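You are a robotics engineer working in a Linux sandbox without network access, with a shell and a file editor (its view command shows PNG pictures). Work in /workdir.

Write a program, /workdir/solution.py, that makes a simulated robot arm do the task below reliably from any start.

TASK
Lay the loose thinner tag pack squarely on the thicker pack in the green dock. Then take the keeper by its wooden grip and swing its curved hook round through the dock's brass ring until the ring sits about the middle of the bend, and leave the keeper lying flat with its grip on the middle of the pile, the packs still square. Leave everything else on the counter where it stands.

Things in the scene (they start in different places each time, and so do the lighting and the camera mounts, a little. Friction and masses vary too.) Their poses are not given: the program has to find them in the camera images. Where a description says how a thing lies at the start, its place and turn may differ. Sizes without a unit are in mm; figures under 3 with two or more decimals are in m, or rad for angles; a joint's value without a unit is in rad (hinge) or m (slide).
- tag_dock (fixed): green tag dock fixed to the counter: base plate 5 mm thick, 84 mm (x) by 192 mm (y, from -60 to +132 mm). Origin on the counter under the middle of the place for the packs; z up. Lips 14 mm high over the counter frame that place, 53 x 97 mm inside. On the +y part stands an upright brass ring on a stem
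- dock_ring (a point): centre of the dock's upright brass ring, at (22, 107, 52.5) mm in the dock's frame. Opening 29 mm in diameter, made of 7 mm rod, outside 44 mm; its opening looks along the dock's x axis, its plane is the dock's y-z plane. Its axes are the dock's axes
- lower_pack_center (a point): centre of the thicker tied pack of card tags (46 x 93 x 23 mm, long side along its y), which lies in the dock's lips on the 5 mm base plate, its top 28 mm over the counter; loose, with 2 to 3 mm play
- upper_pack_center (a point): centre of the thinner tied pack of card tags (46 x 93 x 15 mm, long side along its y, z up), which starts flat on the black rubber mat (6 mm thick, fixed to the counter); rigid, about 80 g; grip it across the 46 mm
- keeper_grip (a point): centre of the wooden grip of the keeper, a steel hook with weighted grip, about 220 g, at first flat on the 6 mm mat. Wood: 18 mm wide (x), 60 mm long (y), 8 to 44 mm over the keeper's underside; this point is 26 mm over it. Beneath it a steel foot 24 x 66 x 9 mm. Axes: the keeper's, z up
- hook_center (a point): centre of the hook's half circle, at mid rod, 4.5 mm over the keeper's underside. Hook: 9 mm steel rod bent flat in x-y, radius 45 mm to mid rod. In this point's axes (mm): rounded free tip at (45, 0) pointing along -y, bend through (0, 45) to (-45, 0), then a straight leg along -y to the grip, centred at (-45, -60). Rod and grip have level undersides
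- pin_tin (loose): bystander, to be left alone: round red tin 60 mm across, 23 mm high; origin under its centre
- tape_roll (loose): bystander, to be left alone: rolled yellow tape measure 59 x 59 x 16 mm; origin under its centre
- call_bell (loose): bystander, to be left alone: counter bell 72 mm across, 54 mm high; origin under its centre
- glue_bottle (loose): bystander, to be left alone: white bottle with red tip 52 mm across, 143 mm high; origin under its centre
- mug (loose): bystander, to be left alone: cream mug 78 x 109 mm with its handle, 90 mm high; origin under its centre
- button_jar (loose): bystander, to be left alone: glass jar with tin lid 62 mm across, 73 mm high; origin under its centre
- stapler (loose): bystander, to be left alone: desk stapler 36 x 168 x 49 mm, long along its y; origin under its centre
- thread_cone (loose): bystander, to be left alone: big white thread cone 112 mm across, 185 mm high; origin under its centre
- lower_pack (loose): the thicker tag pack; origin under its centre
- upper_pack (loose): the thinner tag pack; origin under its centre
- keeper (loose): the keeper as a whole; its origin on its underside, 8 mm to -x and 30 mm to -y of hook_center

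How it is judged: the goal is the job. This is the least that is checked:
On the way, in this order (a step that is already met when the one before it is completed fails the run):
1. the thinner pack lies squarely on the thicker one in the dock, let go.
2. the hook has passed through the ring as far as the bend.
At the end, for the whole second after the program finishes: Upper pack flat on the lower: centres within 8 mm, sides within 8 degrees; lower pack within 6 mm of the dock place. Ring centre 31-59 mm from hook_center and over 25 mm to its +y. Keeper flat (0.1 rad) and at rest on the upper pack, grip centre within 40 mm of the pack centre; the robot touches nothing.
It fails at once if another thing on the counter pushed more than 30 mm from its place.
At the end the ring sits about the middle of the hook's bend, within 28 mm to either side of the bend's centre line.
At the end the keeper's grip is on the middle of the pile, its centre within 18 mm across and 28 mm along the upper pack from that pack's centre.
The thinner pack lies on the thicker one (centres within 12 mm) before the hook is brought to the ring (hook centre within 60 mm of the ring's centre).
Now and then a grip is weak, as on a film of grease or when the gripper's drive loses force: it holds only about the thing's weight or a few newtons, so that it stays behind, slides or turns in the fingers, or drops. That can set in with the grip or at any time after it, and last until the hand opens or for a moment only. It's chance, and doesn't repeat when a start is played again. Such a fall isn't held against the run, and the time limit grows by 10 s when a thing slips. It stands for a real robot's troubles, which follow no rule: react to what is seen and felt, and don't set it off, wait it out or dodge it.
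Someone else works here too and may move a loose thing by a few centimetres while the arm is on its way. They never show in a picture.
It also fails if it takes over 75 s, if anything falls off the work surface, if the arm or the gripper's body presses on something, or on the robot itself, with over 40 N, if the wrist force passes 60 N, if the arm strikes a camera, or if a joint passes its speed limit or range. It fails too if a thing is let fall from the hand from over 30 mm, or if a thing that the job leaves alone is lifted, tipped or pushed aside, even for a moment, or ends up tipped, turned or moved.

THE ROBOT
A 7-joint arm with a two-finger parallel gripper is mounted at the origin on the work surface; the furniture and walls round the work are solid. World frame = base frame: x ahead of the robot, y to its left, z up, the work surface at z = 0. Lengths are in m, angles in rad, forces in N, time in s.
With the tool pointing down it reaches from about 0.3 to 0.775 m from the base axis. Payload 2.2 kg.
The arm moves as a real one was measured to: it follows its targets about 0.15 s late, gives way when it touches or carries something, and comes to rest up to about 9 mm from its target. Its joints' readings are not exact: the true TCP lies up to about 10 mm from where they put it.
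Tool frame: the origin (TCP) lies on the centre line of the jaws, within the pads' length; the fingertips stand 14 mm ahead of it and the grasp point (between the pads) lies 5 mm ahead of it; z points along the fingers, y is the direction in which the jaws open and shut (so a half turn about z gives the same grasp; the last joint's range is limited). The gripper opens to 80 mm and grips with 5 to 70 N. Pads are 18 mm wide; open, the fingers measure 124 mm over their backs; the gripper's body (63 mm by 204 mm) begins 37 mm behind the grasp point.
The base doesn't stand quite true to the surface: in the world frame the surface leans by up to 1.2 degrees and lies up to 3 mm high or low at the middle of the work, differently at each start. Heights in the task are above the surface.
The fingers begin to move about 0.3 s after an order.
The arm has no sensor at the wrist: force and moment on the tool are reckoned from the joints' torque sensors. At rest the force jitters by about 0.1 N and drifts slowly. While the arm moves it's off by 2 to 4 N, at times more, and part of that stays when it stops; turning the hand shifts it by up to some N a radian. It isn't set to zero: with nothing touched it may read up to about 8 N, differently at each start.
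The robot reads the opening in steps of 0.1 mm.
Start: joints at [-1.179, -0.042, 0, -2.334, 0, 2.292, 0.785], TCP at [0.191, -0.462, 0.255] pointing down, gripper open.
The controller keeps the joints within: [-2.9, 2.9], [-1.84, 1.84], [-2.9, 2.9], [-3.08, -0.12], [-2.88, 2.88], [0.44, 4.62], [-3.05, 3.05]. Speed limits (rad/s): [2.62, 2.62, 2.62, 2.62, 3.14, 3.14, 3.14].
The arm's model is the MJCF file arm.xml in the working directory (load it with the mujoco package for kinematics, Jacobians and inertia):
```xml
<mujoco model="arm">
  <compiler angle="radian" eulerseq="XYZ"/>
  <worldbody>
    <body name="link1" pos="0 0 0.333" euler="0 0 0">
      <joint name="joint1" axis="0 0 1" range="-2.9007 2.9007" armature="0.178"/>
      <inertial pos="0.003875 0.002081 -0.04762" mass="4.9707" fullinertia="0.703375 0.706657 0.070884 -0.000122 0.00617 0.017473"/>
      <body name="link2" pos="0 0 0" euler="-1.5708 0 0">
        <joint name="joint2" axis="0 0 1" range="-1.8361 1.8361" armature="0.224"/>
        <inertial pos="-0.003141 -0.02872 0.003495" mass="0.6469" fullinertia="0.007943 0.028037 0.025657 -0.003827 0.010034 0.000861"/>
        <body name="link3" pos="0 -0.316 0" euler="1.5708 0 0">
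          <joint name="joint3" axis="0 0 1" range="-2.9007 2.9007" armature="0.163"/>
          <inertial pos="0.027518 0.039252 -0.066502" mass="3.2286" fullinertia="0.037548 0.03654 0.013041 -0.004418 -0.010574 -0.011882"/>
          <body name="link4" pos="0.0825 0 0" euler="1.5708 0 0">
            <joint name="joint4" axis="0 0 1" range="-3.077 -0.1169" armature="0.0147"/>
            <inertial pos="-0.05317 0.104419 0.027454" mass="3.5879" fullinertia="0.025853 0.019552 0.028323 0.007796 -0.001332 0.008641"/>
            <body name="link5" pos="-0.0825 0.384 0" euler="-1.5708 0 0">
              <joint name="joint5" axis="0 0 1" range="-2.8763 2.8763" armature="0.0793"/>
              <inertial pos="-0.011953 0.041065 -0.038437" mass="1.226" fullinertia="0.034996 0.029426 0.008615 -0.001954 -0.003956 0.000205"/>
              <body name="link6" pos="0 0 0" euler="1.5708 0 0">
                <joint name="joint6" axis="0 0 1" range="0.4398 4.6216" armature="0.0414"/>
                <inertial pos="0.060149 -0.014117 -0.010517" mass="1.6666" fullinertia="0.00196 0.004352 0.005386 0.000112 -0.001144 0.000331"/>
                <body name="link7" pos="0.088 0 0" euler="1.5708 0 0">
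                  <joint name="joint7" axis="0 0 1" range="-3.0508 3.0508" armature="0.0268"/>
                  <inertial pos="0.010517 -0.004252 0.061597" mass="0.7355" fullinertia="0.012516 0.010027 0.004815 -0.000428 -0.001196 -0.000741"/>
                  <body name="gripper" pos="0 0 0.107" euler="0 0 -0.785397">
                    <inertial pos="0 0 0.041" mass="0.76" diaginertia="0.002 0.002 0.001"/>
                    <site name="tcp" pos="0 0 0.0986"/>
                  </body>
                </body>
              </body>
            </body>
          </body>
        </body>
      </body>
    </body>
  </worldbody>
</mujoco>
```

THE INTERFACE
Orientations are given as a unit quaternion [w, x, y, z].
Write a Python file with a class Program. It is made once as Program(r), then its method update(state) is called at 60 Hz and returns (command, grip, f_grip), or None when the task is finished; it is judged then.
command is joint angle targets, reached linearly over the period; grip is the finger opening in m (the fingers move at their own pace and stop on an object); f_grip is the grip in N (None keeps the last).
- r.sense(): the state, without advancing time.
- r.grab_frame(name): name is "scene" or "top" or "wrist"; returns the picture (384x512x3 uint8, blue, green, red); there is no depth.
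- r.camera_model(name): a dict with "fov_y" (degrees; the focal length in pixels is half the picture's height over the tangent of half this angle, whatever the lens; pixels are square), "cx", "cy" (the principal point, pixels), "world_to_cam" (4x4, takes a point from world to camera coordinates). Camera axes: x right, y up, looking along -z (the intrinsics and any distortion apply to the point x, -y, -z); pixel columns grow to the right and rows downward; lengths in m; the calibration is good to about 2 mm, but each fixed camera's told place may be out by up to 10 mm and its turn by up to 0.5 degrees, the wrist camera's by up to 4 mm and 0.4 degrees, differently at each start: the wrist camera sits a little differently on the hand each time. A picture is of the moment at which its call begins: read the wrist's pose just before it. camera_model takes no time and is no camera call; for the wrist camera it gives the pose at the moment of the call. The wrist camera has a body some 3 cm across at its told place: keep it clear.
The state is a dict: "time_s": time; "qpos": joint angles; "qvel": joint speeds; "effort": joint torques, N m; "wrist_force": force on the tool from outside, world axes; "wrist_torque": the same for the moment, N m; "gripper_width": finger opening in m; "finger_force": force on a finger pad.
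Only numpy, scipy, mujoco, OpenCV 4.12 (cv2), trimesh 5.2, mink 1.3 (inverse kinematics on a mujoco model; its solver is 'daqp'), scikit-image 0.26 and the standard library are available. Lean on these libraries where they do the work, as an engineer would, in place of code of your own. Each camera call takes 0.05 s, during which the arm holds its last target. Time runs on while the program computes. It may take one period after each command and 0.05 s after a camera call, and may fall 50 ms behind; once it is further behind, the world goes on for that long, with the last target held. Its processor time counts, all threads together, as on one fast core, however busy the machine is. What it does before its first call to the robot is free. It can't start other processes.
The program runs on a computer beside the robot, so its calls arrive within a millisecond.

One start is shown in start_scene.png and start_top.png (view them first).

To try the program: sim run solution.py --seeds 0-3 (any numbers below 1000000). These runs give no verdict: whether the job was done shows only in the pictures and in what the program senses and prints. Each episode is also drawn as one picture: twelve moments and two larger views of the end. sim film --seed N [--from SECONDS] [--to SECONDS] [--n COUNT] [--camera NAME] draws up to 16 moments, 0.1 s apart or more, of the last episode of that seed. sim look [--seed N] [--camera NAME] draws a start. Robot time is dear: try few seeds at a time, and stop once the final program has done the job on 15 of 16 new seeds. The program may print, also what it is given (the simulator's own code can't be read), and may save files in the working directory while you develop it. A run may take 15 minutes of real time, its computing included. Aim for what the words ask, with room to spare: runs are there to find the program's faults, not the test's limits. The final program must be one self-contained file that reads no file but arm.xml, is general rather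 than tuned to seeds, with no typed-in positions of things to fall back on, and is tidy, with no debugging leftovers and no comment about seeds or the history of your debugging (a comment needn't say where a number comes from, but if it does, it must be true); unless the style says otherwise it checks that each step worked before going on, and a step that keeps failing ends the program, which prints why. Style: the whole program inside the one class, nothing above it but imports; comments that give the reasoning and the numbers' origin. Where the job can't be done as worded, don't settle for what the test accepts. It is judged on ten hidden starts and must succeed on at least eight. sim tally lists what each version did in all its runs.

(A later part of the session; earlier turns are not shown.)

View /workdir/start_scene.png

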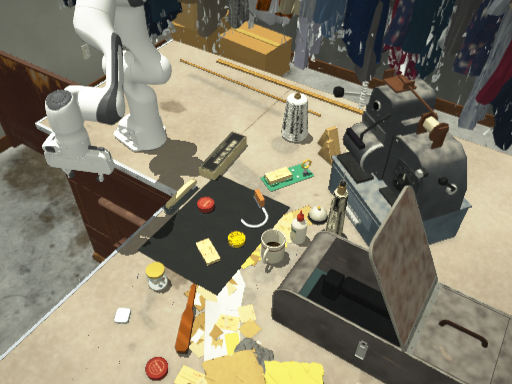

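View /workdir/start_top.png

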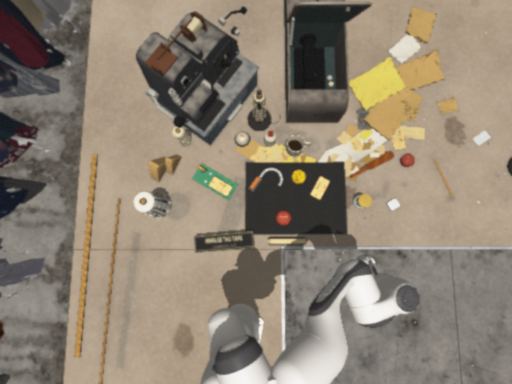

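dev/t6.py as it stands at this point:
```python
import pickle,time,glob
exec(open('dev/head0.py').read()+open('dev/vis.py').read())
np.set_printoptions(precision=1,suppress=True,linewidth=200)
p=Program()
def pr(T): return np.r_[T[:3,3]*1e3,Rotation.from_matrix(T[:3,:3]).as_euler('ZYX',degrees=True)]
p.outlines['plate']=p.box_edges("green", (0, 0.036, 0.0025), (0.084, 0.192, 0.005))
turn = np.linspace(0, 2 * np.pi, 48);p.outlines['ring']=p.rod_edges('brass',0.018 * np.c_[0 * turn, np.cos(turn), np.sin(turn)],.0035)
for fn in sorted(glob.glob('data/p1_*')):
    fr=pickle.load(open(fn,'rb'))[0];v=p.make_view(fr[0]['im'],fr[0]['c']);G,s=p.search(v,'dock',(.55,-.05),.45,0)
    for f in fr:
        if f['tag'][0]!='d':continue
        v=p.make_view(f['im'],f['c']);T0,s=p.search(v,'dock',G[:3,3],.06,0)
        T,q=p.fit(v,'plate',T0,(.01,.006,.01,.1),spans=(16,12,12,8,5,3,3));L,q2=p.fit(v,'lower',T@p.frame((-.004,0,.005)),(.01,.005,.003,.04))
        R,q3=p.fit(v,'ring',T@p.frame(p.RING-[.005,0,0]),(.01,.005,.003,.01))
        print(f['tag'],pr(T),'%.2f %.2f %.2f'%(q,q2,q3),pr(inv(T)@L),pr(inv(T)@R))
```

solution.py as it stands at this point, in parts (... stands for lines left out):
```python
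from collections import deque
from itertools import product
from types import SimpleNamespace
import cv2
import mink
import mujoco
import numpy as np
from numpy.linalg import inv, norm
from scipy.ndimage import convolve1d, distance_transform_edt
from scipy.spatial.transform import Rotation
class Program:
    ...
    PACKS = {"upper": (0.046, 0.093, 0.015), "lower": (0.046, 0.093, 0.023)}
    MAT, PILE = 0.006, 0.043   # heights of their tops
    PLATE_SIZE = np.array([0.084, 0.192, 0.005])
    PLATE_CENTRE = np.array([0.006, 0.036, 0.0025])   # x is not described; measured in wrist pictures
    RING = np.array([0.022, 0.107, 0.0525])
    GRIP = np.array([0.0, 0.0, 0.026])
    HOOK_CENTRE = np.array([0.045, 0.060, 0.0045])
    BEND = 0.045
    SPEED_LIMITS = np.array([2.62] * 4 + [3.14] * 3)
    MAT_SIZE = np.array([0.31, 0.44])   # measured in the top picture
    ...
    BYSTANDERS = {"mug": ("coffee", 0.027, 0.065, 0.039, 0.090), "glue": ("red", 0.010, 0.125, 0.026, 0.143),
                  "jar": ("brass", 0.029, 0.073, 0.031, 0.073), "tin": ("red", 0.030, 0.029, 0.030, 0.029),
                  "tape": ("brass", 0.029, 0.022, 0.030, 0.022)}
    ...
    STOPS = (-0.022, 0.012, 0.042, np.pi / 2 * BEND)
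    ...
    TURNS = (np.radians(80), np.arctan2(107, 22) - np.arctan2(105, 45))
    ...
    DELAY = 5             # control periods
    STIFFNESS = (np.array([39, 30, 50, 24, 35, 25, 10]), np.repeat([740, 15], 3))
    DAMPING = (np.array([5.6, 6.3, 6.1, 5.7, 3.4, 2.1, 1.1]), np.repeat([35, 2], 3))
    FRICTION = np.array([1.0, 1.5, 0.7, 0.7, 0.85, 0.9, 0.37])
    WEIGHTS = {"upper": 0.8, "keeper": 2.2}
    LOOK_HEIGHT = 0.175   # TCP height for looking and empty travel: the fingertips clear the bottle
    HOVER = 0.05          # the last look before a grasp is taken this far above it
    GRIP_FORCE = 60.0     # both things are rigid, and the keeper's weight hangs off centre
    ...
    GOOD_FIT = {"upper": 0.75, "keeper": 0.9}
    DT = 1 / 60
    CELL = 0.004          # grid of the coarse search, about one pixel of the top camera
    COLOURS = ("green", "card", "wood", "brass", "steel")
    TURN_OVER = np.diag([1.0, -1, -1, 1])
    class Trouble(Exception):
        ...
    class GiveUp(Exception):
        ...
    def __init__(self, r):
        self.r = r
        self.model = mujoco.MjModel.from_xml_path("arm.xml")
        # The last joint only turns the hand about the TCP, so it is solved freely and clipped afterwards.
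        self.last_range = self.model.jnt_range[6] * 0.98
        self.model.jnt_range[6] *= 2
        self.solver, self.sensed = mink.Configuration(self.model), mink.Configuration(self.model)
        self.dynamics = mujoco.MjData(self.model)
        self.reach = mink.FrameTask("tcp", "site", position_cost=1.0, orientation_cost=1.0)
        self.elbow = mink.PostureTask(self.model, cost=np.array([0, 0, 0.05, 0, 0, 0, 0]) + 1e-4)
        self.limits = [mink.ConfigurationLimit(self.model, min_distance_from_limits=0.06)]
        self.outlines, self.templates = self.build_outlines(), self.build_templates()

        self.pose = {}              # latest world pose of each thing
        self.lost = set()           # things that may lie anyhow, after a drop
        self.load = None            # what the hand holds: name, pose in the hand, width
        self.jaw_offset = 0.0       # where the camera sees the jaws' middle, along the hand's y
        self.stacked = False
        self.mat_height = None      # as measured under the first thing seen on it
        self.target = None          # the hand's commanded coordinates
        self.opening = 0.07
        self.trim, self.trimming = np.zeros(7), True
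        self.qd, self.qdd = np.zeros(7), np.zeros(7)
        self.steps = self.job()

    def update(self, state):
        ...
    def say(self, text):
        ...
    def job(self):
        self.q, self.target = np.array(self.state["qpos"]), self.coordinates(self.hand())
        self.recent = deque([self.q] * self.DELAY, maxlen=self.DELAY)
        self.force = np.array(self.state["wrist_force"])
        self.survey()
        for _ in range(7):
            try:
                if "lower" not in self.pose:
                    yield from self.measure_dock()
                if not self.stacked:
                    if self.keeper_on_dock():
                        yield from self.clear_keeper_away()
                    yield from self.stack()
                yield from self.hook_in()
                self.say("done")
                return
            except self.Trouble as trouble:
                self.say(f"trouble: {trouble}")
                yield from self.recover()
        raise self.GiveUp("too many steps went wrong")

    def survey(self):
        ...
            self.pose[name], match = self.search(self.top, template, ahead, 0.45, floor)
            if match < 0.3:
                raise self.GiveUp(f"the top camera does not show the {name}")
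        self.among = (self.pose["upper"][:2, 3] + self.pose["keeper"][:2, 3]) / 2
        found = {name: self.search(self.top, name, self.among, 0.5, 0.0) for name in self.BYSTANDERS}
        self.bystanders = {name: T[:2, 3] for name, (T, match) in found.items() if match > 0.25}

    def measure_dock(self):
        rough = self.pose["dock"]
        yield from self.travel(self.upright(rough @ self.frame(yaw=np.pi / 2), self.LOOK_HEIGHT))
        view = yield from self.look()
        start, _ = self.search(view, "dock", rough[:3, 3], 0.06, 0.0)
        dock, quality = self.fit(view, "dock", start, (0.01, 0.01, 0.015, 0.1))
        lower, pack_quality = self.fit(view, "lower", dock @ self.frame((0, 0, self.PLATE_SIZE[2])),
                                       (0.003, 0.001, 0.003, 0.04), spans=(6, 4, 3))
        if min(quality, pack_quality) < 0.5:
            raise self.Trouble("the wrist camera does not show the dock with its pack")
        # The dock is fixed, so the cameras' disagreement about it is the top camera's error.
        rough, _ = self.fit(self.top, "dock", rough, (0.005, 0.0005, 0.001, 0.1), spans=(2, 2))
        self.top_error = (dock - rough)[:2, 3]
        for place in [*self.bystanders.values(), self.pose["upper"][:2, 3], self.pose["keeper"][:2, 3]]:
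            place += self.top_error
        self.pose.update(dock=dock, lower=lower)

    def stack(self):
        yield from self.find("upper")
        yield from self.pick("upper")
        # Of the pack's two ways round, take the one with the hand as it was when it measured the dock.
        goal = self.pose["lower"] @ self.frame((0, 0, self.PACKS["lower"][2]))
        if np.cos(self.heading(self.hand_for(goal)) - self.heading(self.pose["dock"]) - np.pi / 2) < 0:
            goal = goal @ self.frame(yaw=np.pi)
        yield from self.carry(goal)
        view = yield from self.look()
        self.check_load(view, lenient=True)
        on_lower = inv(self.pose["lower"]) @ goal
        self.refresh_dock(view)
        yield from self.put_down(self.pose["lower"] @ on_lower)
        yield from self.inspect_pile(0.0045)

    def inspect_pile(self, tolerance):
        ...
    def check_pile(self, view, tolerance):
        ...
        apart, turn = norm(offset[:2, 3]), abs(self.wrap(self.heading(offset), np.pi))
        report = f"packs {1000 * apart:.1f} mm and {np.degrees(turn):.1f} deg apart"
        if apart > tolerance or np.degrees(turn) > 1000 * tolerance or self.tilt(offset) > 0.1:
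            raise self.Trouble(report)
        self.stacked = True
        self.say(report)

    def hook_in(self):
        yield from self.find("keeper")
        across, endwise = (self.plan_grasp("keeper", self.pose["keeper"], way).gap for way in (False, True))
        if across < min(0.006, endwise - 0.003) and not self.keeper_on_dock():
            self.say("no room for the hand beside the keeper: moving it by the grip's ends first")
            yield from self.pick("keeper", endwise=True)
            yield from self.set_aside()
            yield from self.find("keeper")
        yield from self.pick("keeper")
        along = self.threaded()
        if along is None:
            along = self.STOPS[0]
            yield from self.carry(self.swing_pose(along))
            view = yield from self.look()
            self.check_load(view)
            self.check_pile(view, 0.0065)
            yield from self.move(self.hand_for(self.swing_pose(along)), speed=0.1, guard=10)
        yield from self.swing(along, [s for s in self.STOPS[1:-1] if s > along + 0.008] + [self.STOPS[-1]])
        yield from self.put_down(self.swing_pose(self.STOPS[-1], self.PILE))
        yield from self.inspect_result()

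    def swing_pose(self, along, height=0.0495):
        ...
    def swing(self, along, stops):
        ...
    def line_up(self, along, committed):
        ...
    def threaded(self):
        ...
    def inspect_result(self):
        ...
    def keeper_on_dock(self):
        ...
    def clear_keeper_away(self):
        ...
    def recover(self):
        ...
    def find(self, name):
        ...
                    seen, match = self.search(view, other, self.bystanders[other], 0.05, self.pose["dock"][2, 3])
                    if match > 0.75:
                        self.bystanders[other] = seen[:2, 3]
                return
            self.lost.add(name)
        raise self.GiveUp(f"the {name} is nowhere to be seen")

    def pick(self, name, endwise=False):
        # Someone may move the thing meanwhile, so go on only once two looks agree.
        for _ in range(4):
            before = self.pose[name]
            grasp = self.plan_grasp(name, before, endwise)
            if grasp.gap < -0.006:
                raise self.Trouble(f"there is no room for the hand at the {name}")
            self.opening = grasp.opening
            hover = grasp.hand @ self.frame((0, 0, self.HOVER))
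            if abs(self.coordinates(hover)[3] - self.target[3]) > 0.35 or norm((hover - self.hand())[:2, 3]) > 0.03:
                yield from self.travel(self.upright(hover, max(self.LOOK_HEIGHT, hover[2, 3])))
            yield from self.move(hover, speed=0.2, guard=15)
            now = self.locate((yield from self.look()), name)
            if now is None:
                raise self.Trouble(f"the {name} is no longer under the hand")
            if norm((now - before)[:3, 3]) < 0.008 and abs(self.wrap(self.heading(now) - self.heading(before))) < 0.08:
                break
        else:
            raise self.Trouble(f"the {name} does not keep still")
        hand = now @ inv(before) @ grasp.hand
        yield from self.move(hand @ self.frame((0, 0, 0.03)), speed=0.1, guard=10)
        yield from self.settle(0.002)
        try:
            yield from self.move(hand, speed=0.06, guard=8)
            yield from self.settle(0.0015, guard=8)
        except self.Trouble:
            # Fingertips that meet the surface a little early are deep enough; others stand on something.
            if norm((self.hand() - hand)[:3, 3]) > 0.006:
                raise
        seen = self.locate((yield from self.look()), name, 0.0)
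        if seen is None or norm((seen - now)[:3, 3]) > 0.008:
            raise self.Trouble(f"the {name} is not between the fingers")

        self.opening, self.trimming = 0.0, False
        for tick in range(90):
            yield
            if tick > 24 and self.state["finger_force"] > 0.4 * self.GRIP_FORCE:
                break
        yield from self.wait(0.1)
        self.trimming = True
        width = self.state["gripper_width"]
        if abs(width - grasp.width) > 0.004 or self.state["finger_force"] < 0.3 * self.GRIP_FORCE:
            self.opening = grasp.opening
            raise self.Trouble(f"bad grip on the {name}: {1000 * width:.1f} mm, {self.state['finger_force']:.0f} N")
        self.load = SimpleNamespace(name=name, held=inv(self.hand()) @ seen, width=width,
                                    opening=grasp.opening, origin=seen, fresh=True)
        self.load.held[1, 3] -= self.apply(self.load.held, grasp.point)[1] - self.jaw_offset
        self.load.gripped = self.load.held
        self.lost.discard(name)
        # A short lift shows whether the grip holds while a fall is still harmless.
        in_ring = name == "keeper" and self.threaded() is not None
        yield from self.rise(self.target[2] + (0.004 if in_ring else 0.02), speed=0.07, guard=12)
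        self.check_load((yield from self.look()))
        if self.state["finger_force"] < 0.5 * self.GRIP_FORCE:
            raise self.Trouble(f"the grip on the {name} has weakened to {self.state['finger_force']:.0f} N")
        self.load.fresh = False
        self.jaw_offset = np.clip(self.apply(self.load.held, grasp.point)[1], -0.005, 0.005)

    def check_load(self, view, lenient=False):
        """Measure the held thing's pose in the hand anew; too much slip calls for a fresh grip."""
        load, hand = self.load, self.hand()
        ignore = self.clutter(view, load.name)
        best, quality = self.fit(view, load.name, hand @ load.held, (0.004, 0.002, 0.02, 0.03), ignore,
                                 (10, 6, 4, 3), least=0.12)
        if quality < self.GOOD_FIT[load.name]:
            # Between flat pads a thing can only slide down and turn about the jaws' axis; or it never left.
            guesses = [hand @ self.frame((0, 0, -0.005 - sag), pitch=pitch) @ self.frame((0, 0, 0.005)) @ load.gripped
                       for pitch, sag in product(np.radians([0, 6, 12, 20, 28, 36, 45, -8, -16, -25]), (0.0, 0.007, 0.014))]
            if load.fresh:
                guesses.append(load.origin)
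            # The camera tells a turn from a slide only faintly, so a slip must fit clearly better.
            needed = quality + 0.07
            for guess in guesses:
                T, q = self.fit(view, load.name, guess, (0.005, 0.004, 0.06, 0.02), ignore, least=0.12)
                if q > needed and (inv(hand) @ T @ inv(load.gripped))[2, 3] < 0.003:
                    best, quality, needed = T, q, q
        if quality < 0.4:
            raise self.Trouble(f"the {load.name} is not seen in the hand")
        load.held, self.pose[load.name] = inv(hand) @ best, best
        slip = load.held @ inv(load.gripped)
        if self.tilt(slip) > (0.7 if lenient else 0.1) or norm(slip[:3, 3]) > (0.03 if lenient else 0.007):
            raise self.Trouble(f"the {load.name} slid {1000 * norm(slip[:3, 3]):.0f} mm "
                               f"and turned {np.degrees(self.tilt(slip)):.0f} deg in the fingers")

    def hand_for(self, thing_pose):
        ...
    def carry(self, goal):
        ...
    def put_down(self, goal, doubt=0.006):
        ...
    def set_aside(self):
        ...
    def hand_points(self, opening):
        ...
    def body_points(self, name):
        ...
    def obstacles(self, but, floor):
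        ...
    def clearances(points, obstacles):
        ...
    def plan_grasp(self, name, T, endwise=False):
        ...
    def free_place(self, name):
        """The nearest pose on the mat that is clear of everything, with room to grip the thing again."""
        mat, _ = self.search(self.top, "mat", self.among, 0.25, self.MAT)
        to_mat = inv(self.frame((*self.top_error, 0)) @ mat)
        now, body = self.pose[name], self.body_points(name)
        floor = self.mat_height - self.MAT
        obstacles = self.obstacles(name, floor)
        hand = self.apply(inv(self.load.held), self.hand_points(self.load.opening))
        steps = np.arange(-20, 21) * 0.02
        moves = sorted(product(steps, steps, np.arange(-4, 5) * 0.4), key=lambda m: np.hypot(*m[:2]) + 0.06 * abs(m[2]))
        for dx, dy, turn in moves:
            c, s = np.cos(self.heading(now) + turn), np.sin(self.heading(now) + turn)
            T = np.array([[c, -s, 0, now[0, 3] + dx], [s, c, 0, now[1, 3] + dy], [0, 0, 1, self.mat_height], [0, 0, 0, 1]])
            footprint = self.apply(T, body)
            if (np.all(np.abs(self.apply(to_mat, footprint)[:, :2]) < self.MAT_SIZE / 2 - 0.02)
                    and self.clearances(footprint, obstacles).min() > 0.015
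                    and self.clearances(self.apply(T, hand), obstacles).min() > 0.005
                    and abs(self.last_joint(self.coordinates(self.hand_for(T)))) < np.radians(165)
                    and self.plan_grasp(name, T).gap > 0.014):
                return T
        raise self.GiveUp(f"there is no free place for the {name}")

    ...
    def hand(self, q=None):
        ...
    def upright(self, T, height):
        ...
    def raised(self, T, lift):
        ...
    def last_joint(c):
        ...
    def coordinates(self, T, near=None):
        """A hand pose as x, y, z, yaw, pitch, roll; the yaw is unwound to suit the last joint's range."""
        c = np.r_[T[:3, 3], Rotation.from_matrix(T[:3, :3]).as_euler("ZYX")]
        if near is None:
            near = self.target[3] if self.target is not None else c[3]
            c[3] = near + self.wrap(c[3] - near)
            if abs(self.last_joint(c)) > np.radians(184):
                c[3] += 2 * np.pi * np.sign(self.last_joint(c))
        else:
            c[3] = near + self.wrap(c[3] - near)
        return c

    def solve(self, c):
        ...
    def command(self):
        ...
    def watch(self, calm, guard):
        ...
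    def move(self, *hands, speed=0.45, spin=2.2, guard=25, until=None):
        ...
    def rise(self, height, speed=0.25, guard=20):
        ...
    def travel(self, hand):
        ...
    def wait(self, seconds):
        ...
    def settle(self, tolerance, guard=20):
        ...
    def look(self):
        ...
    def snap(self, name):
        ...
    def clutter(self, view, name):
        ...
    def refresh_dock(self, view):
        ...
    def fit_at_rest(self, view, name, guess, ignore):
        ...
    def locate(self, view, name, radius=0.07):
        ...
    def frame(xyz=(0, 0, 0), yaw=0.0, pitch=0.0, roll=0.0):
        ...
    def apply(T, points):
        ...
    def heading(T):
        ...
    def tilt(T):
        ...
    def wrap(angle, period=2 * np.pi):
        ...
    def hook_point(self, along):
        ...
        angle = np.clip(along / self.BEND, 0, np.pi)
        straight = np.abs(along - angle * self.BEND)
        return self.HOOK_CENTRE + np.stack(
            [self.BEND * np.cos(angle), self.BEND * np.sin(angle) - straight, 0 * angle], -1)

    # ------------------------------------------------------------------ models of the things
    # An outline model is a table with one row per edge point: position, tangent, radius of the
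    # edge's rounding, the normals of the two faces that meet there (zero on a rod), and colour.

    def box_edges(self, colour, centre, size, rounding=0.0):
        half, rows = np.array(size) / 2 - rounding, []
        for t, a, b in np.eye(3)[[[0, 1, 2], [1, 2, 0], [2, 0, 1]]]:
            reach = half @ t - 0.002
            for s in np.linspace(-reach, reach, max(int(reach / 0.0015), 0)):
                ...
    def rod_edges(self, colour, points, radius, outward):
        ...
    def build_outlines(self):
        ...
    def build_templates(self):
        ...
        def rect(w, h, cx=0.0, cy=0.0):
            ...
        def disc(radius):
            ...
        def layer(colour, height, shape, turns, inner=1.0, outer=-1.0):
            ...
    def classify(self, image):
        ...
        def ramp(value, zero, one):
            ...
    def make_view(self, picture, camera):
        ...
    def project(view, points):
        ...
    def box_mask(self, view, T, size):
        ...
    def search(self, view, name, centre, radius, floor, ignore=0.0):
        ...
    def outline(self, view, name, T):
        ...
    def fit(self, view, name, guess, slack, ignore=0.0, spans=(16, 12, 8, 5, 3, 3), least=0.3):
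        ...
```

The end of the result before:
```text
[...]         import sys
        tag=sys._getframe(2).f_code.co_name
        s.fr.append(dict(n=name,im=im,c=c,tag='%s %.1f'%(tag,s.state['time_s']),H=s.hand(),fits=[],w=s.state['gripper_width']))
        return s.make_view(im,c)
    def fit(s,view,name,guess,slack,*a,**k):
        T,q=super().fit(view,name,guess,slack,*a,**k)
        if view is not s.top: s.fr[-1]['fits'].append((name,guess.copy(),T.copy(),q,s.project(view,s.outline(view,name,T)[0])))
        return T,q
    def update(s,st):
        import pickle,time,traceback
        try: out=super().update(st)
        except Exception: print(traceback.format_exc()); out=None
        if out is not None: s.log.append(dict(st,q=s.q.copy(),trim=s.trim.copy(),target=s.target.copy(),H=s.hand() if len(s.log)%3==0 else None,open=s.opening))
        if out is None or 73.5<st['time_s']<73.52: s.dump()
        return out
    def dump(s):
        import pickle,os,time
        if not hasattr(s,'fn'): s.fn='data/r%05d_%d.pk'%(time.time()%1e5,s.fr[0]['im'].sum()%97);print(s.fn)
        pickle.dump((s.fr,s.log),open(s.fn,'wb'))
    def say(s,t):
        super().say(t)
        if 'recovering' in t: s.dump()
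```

```bash
cd /workdir && cat > /tmp/e.py <<'EOF'
exec(open('dev/ed.py').read())
s=open('dev/head.py').read()
s=rep(s,'''        c = np.r_[T[:3, 3], Rotation.from_matrix(T[:3, :3]).as_euler("ZYX")]
        if near is None:
            near = self.target[3] if self.target is not None else c[3]
            c[3] = near + self.wrap(c[3] - near)
            if abs(self.last_joint(c)) > np.radians(184):
                c[3] += 2 * np.pi * np.sign(self.last_joint(c))
        else:
            c[3] = near + self.wrap(c[3] - near)
        return c
''','''        c = np.r_[T[:3, 3], Rotation.from_matrix(T[:3, :3]).as_euler("ZYX")]
        base = self.target[3] if near is None else near
        c[3] = base + self.wrap(c[3] - base)
        last = self.last_joint(c)
        # A small move never goes the long way round: it may be made close to things.
        if near is None and abs(last) > np.radians(184) and abs(last - self.last_joint(self.target)) > 0.2:
            c[3] += 2 * np.pi * np.sign(last)
        return c
''')
s=rep(s,'''"""A hand pose as x, y, z, yaw, pitch, roll; the yaw is unwound to suit the last joint's range."""''',
 '''"""A hand pose as x, y, z, yaw, pitch, roll; the yaw is kept `near`, or else suits the last joint."""''')
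s=rep(s,'''self.coordinates(self.hand())
''','''self.coordinates(self.hand(), near=0.0)
''')
s=rep(s,'''            guesses = [hand @ self.frame((0, 0, -0.005 - sag), pitch=pitch) @ self.frame((0, 0, 0.005)) @ load.gripped
                       for pitch, sag in product(np.radians([0, 6, 12, 20, 28, 36, 45, -8, -16, -25]), (0.0, 0.007, 0.014))]
''','''            pitches, sags = np.radians([0, 6, 12, 20, 28, 36, 45, -8, -16, -25]), (0.0, 0.007, 0.014)
            guesses = [hand @ self.frame((0, 0, -0.005 - sag), pitch=pitch) @ self.frame((0, 0, 0.005)) @ load.gripped
                       for pitch, sag in product(pitches, sags)]
''')
s=rep(s,'''            c, s = np.cos(self.heading(now) + turn), np.sin(self.heading(now) + turn)
            T = np.array([[c, -s, 0, now[0, 3] + dx], [s, c, 0, now[1, 3] + dy], [0, 0, 1, self.mat_height], [0, 0, 0, 1]])
''','''            T = turned[turn].copy()
            T[:2, 3] += dx, dy
''')
s=rep(s,'''        moves = sorted(product(steps, steps, np.arange(-4, 5) * 0.4), key=lambda m: np.hypot(*m[:2]) + 0.06 * abs(m[2]))
''','''        turned = {turn: self.frame((*now[:2, 3], self.mat_height), self.heading(now) + turn)
                  for turn in np.arange(-4, 5) * 0.4}
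        moves = sorted(product(steps, steps, turned), key=lambda m: np.hypot(*m[:2]) + 0.06 * abs(m[2]))
''')
s=rep(s,'''        self.target = None          # the hand's commanded coordinates
''','''        self.top = None             # the top camera's view of the start
        self.top_error = None       # what must be added to its places
        self.among = None           # a point on the mat, between the pack's start and the keeper's
        self.bystanders = {}        # their places in plan
        self.state = self.force = None      # the latest state, and its wrist force smoothed
        self.target = self.q = None         # where the hand is sent, as coordinates and as joint angles
        self.recent = None                  # the joint angles sent within the arm's delay
''')
s=rep(s,'''    def measure_dock(self):
''','''    def measure_dock(self):
        """Measure the dock and the lower pack with the wrist camera."""
''')
s=rep(s,'''    def stack(self):
''','''    def stack(self):
        """Lay the upper pack on the lower one and check the pile."""
''')
s=rep(s,'''    def hook_in(self):
''','''    def hook_in(self):
        """Take the keeper from wherever it lies, swing it through the ring, lay it down and check it."""
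''')
s=rep(s,'''    def pick(self, name, endwise=False):
''','''    def pick(self, name, endwise=False):
        """Grip a thing, lift it a little and measure how it sits in the hand."""
''')
open('dev/head.py','w').write(s)
v=open('dev/vis.py').read()
v=rep(v,'''    # edge's rounding, the normals of the two faces that meet there (zero on a rod), and colour.''',
'''    # edge's rounding, the normals of the two faces that meet there, and colour. On a rod the normals
    # pick the side that counts, or are zero if both do.''')
open('dev/vis.py','w').write(v)
EOF
python /tmp/e.py && cat dev/head.py dev/vis.py > solution.py && awk 'length>120' solution.py; python -m pyflakes solution.py 2>/dev/null; sim run solution.py --seeds 300-303
```

```text
seed 300: ran (36.28 s, 1.11 s of it while the program computed)
  peaks (forces smoothed over 0.04 s; joint_speed as a share of its limit): {'wrist_N': 4.76, 'joint_speed': 0.64}; upsets: ['upper_pack was moved 15 mm at 4.5 s']
  printed:
     15.2 s  packs 2.1 mm and 0.1 deg apart
     24.7 s  packs 1.7 mm and 0.0 deg apart
     33.9 s  packs 1.6 mm and 0.1 deg apart
     34.9 s  ring at [-1.  45.4  5.1] mm from the hook's centre, grip at [-2.6 -5. ] mm on the pile, keeper leans 0.013 rad
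     34.9 s  done
seed 301: ran (34.89 s, 1.12 s of it while the program computed)
  peaks (forces smoothed over 0.04 s; joint_speed as a share of its limit): {'wrist_N': 4.53, 'joint_speed': 0.6}; upsets: ['upper_pack was moved 23 mm at 4.3 s']
  printed:
     14.7 s  packs 0.4 mm and 0.3 deg apart
     23.4 s  packs 0.5 mm and 0.3 deg apart
     32.5 s  packs 0.4 mm and 0.3 deg apart
     33.5 s  ring at [-1.3 46.2  4.4] mm from the hook's centre, grip at [-1.4 -5.5] mm on the pile, keeper leans 0.008 rad
     33.5 s  done
seed 302: ran (36.2 s, 1.33 s of it while the program computed)
  peaks (forces smoothed over 0.04 s; joint_speed as a share of its limit): {'wrist_N': 5.23, 'joint_speed': 0.61}; upsets: ['upper_pack was moved 35 mm at 2.3 s']
  printed:
     14.4 s  packs 1.1 mm and 0.2 deg apart
     24.5 s  packs 0.7 mm and 0.2 deg apart
     33.6 s  packs 0.6 mm and 0.1 deg apart
     34.6 s  ring at [-1.4 45.8  5. ] mm from the hook's centre, grip at [0.9 3.6] mm on the pile, keeper leans 0.025 rad
     34.6 s  done
seed 303: ran (33.37 s, 1.07 s of it while the program computed)
  peaks (forces smoothed over 0.04 s; joint_speed as a share of its limit): {'wrist_N': 4.99, 'joint_speed': 0.51}
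  printed:
     13.8 s  packs 1.8 mm and 0.1 deg apart
     21.9 s  packs 1.9 mm and 0.3 deg apart
     31.0 s  packs 1.2 mm and 0.1 deg apart
     32.0 s  ring at [-1.  45.1  5.7] mm from the hook's centre, grip at [2.8 3.4] mm on the pile, keeper leans 0.013 rad
     32.0 s  done
seed 300 drawn, picture: /workdir/pics/film_27_300.png
seed 301 drawn, picture: /workdir/pics/film_27_301.png
seed 302 drawn, picture: /workdir/pics/film_27_302.png
seed 303 drawn, picture: /workdir/pics/film_27_303.png
4 run
```

View /workdir/pics/film_27_302.png

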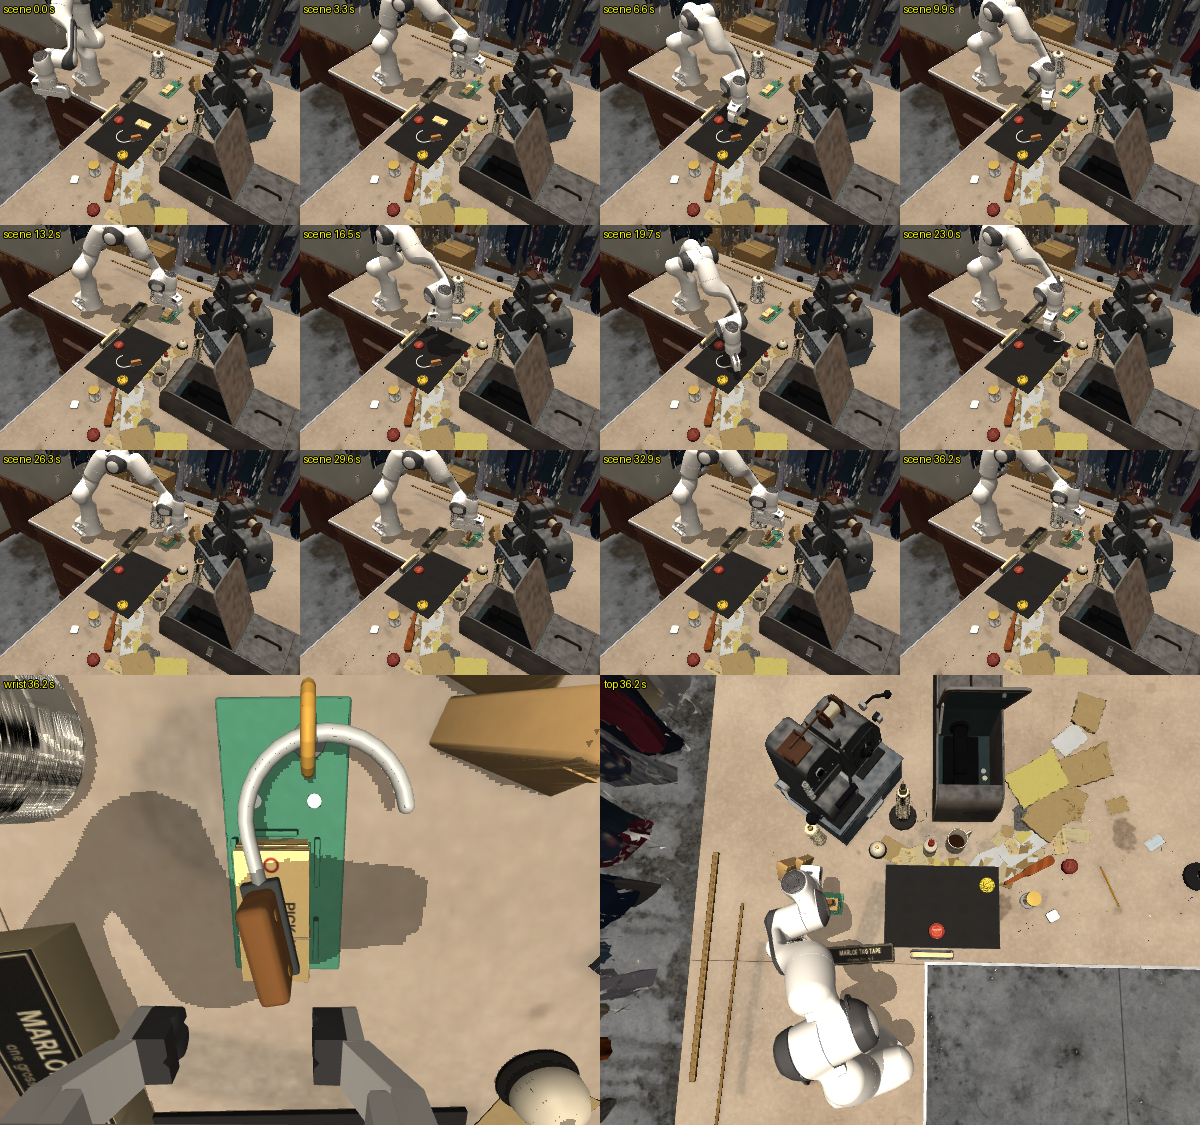

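```bash
cd /workdir && sim run solution.py --seeds 304-309
```

```text
seed 304: ran (42.22 s, 1.07 s of it while the program computed)
  peaks (forces smoothed over 0.04 s; joint_speed as a share of its limit): {'wrist_N': 4.64, 'joint_speed': 0.62}
  printed:
      8.6 s  trouble: the upper slipped out of the fingers
     20.4 s  packs 0.9 mm and 0.2 deg apart
     30.7 s  packs 0.6 mm and 0.2 deg apart
     39.9 s  packs 0.3 mm and 0.2 deg apart
     40.9 s  ring at [-1.2 46.3  4.3] mm from the hook's centre, grip at [ 0.6 -5.3] mm on the pile, keeper leans 0.008 rad
     40.9 s  done
seed 305: ran (35.85 s, 1.15 s of it while the program computed)
  peaks (forces smoothed over 0.04 s; joint_speed as a share of its limit): {'wrist_N': 5.15, 'joint_speed': 0.72}; upsets: ['upper_pack was moved 32 mm at 1.7 s']
  printed:
     16.1 s  packs 0.9 mm and 0.1 deg apart
     24.3 s  packs 0.9 mm and 0.2 deg apart
     33.5 s  packs 0.4 mm and 0.1 deg apart
     34.5 s  ring at [-1.3 45.4  4.3] mm from the hook's centre, grip at [0. 4.] mm on the pile, keeper leans 0.009 rad
     34.5 s  done
seed 306: ran (35.83 s, 1.12 s of it while the program computed)
  peaks (forces smoothed over 0.04 s; joint_speed as a share of its limit): {'wrist_N': 5.21, 'joint_speed': 0.64}; upsets: ['upper_pack was moved 31 mm at 2.1 s']
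  printed:
     13.6 s  packs 0.7 mm and 0.4 deg apart
     24.4 s  packs 0.3 mm and 0.5 deg apart
     33.5 s  packs 0.5 mm and 0.4 deg apart
     34.5 s  ring at [-1.9 45.6  5.3] mm from the hook's centre, grip at [-1.4 -4.3] mm on the pile, keeper leans 0.012 rad
     34.5 s  done
seed 307: ran (35.63 s, 1.1 s of it while the program computed)
  peaks (forces smoothed over 0.04 s; joint_speed as a share of its limit): {'wrist_N': 5.62, 'joint_speed': 0.6}
  printed:
     13.6 s  packs 0.9 mm and 0.1 deg apart
     23.5 s  packs 0.5 mm and 0.0 deg apart
     33.3 s  packs 0.7 mm and 0.2 deg apart
     34.3 s  ring at [-2.9 46.5  4.8] mm from the hook's centre, grip at [ 1.5 -3.7] mm on the pile, keeper leans 0.004 rad
     34.3 s  done
seed 308: ran (49.85 s, 1.08 s of it while the program computed)
  peaks (forces smoothed over 0.04 s; joint_speed as a share of its limit): {'wrist_N': 5.31, 'joint_speed': 0.68}; upsets: ['upper_pack was moved 21 mm at 4.0 s']
  printed:
     14.5 s  packs 1.4 mm and 0.2 deg apart
     17.2 s  no room for the hand beside the keeper: moving it by the grip's ends first
     38.3 s  packs 1.1 mm and 0.3 deg apart
     47.5 s  packs 0.9 mm and 0.1 deg apart
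     48.5 s  ring at [-0.8 45.8  5.4] mm from the hook's centre, grip at [1.3 3.5] mm on the pile, keeper leans 0.010 rad
     48.5 s  done
seed 309: ran (34.5 s, 0.93 s of it while the program computed)
  peaks (forces smoothed over 0.04 s; joint_speed as a share of its limit): {'wrist_N': 5.73, 'joint_speed': 0.63}
  printed:
     14.2 s  packs 1.0 mm and 0.3 deg apart
     23.1 s  packs 0.6 mm and 0.1 deg apart
     32.1 s  packs 0.6 mm and 0.3 deg apart
     33.1 s  ring at [-1.8 46.3  4.7] mm from the hook's centre, grip at [ 0.1 -5.8] mm on the pile, keeper leans 0.011 rad
     33.1 s  done
seed 304 drawn, picture: /workdir/pics/film_33_304.png
seed 305 drawn, picture: /workdir/pics/film_33_305.png
seed 306 drawn, picture: /workdir/pics/film_33_306.png
seed 307 drawn, picture: /workdir/pics/film_33_307.png
seed 308 drawn, picture: /workdir/pics/film_33_308.png
seed 309 drawn, picture: /workdir/pics/film_33_309.png
6 run
```

View /workdir/pics/film_33_308.png

```bash
cd /workdir && sim run solution.py --seeds 310-315
```

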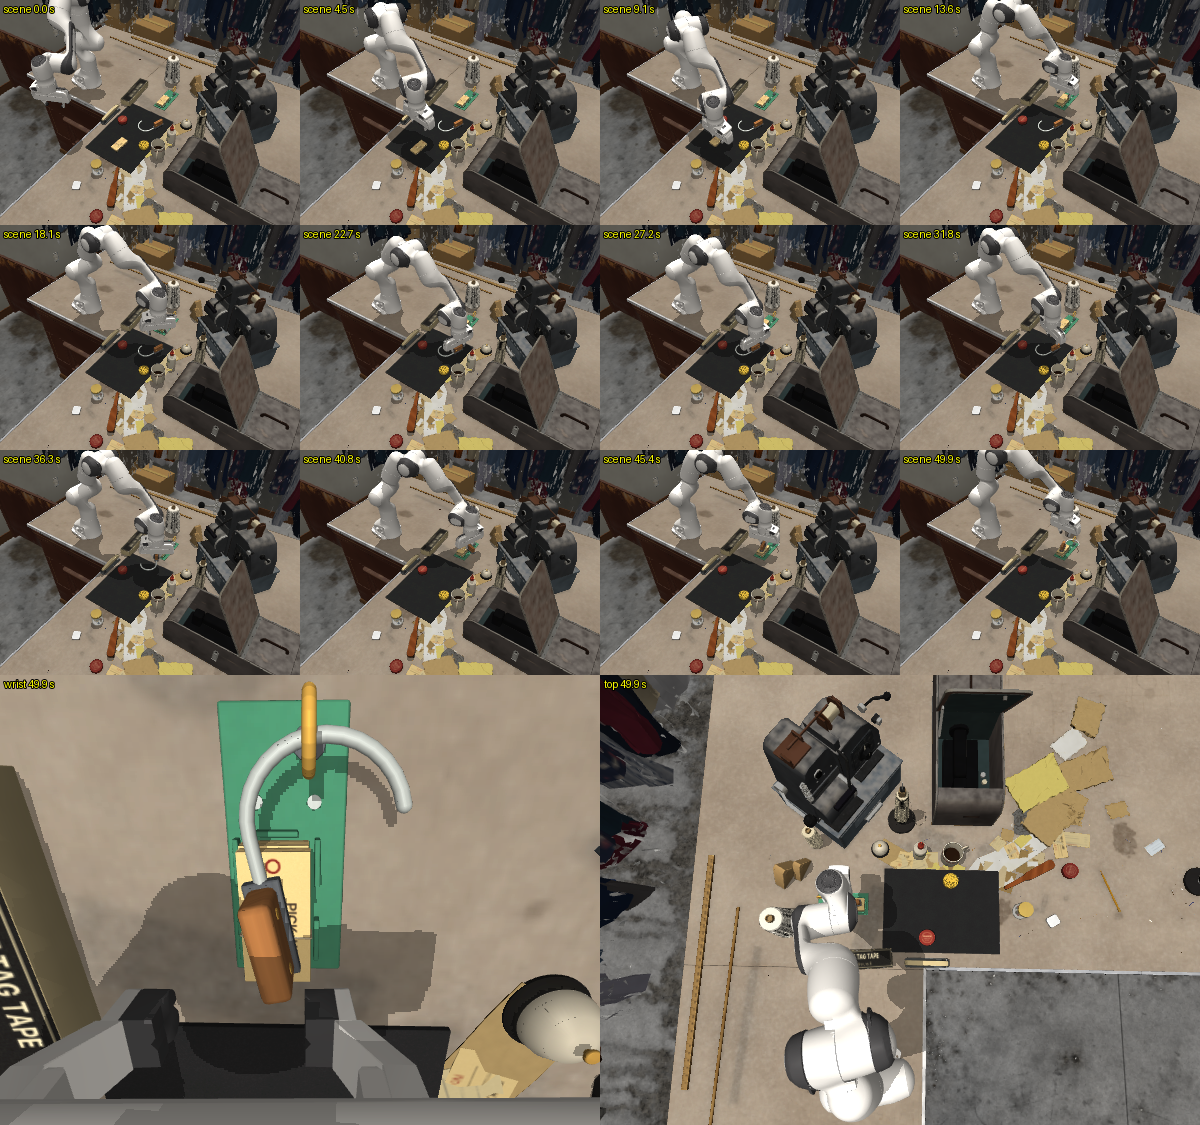

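```text
seed 310: ran (34.33 s, 1.07 s of it while the program computed)
  peaks (forces smoothed over 0.04 s; joint_speed as a share of its limit): {'wrist_N': 4.81, 'joint_speed': 0.52}
  printed:
     14.6 s  packs 1.4 mm and 0.2 deg apart
     23.0 s  packs 1.0 mm and 0.4 deg apart
     32.0 s  packs 1.1 mm and 0.1 deg apart
     33.0 s  ring at [-1.  46.   4.8] mm from the hook's centre, grip at [1.2 2.7] mm on the pile, keeper leans 0.009 rad
     33.0 s  done
seed 311: ran (32.8 s, 1.12 s of it while the program computed)
  peaks (forces smoothed over 0.04 s; joint_speed as a share of its limit): {'wrist_N': 4.87, 'joint_speed': 0.73}
  printed:
     13.6 s  packs 0.6 mm and 0.3 deg apart
     21.5 s  packs 0.5 mm and 0.4 deg apart
     30.4 s  packs 0.6 mm and 0.2 deg apart
     31.4 s  ring at [-1.4 45.3  5. ] mm from the hook's centre, grip at [0.1 3.8] mm on the pile, keeper leans 0.010 rad
     31.4 s  done
seed 312: ran (33.12 s, 1.13 s of it while the program computed)
  peaks (forces smoothed over 0.04 s; joint_speed as a share of its limit): {'wrist_N': 5.31, 'joint_speed': 0.58}; upsets: ['upper_pack was moved 31 mm at 2.3 s']
  printed:
     13.4 s  packs 2.1 mm and 0.3 deg apart
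     21.6 s  packs 2.0 mm and 0.3 deg apart
     30.8 s  packs 1.5 mm and 0.3 deg apart
     31.8 s  ring at [-0.9 45.3  4.7] mm from the hook's centre, grip at [2.5 3.9] mm on the pile, keeper leans 0.014 rad
     31.8 s  done
seed 313: ran (35.31 s, 1.11 s of it while the program computed)
  peaks (forces smoothed over 0.04 s; joint_speed as a share of its limit): {'wrist_N': 5.06, 'joint_speed': 0.59}; upsets: ['upper_pack was moved 16 mm at 1.7 s']
  printed:
     15.0 s  packs 1.1 mm and 0.1 deg apart
     23.0 s  packs 0.8 mm and 0.2 deg apart
     32.9 s  packs 0.9 mm and 0.1 deg apart
     34.0 s  ring at [-2.  46.   5.1] mm from the hook's centre, grip at [ 0.7 -4.1] mm on the pile, keeper leans 0.008 rad
     34.0 s  done
seed 314: ran (58.33 s, 1.12 s of it while the program computed)
  peaks (forces smoothed over 0.04 s; joint_speed as a share of its limit): {'wrist_N': 6.51, 'joint_speed': 0.69}; upsets: ['upper_pack was moved 18 mm at 4.2 s']
  printed:
     14.3 s  packs 0.9 mm and 0.1 deg apart
     17.0 s  no room for the hand beside the keeper: moving it by the grip's ends first
     34.6 s  trouble: the keeper slid 8 mm and turned 3 deg in the fingers
     46.9 s  packs 0.7 mm and 0.0 deg apart
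     56.0 s  packs 0.7 mm and 0.1 deg apart
     57.0 s  ring at [-1.6 46.6  5.1] mm from the hook's centre, grip at [ 0.1 -4.3] mm on the pile, keeper leans 0.013 rad
     57.0 s  done
seed 315: ran (36.13 s, 1.35 s of it while the program computed)
  peaks (forces smoothed over 0.04 s; joint_speed as a share of its limit): {'wrist_N': 6.47, 'joint_speed': 0.66}
  printed:
     14.5 s  packs 0.9 mm and 0.1 deg apart
     24.4 s  packs 0.5 mm and 0.1 deg apart
     33.5 s  packs 0.5 mm and 0.1 deg apart
     34.5 s  ring at [-1.5 45.4  4.5] mm from the hook's centre, grip at [-1.9 -4.4] mm on the pile, keeper leans 0.011 rad
     34.5 s  done
seed 310 drawn, picture: /workdir/pics/film_39_310.png
seed 311 drawn, picture: /workdir/pics/film_39_311.png
seed 312 drawn, picture: /workdir/pics/film_39_312.png
seed 313 drawn, picture: /workdir/pics/film_39_313.png
seed 314 drawn, picture: /workdir/pics/film_39_314.png
seed 315 drawn, picture: /workdir/pics/film_39_315.png
6 run
```

```bash
cd /workdir && python - <<'EOF'
import cv2,glob,numpy as np
t=[]
for s in range(300,316):
    im=cv2.imread(glob.glob(f'pics/film_*_{s}.png')[0])[675:1075,130:480].copy()
    cv2.putText(im,str(s),(5,390),0,0.8,(0,0,255),2);t.append(im)
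cv2.imwrite('m.png',np.vstack([np.hstack(t[i:i+4]) for i in range(0,16,4)]))
EOF
sim tally | tail -3; grep -n -i -E "seed|debug|print\(" solution.py; wc -l solution.py
```

View /workdir/m.png

```text
version 10, dev/run.py: 1 runs, on seeds 203; peak wrist force 5 N, highest fall 0 mm, largest shift of a thing to be left alone 0 mm
version 11, dev/run.py: 1 runs, on seeds 201; peak wrist force 5 N, highest fall 84 mm, largest shift of a thing to be left alone 0 mm
version 12, solution.py as it stands: 16 runs, on seeds 300-315; peak wrist force 6 N, highest fall 0 mm, largest shift of a thing to be left alone 0 mm
120:        print(f"{self.state['time_s']:5.1f} s  {text}")
1045 solution.py
```

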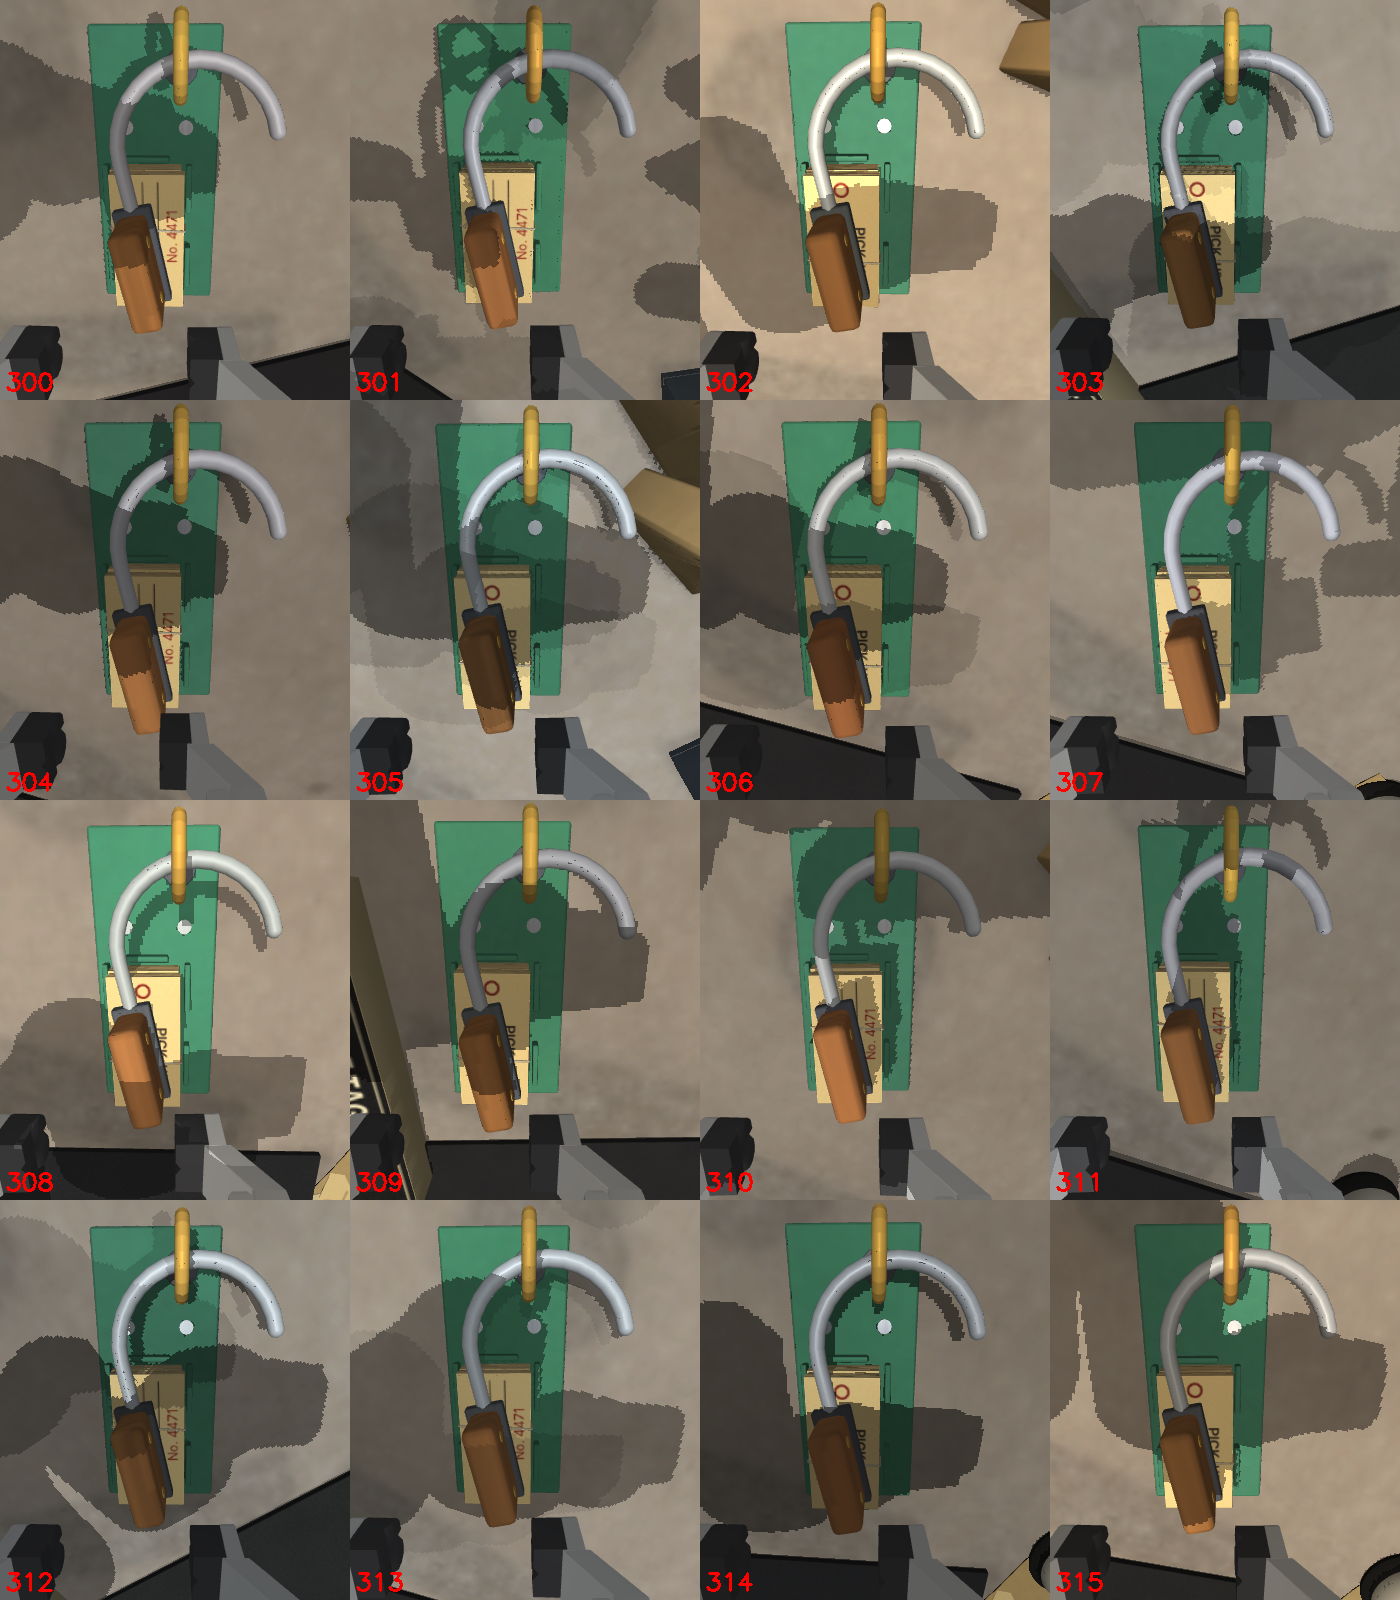

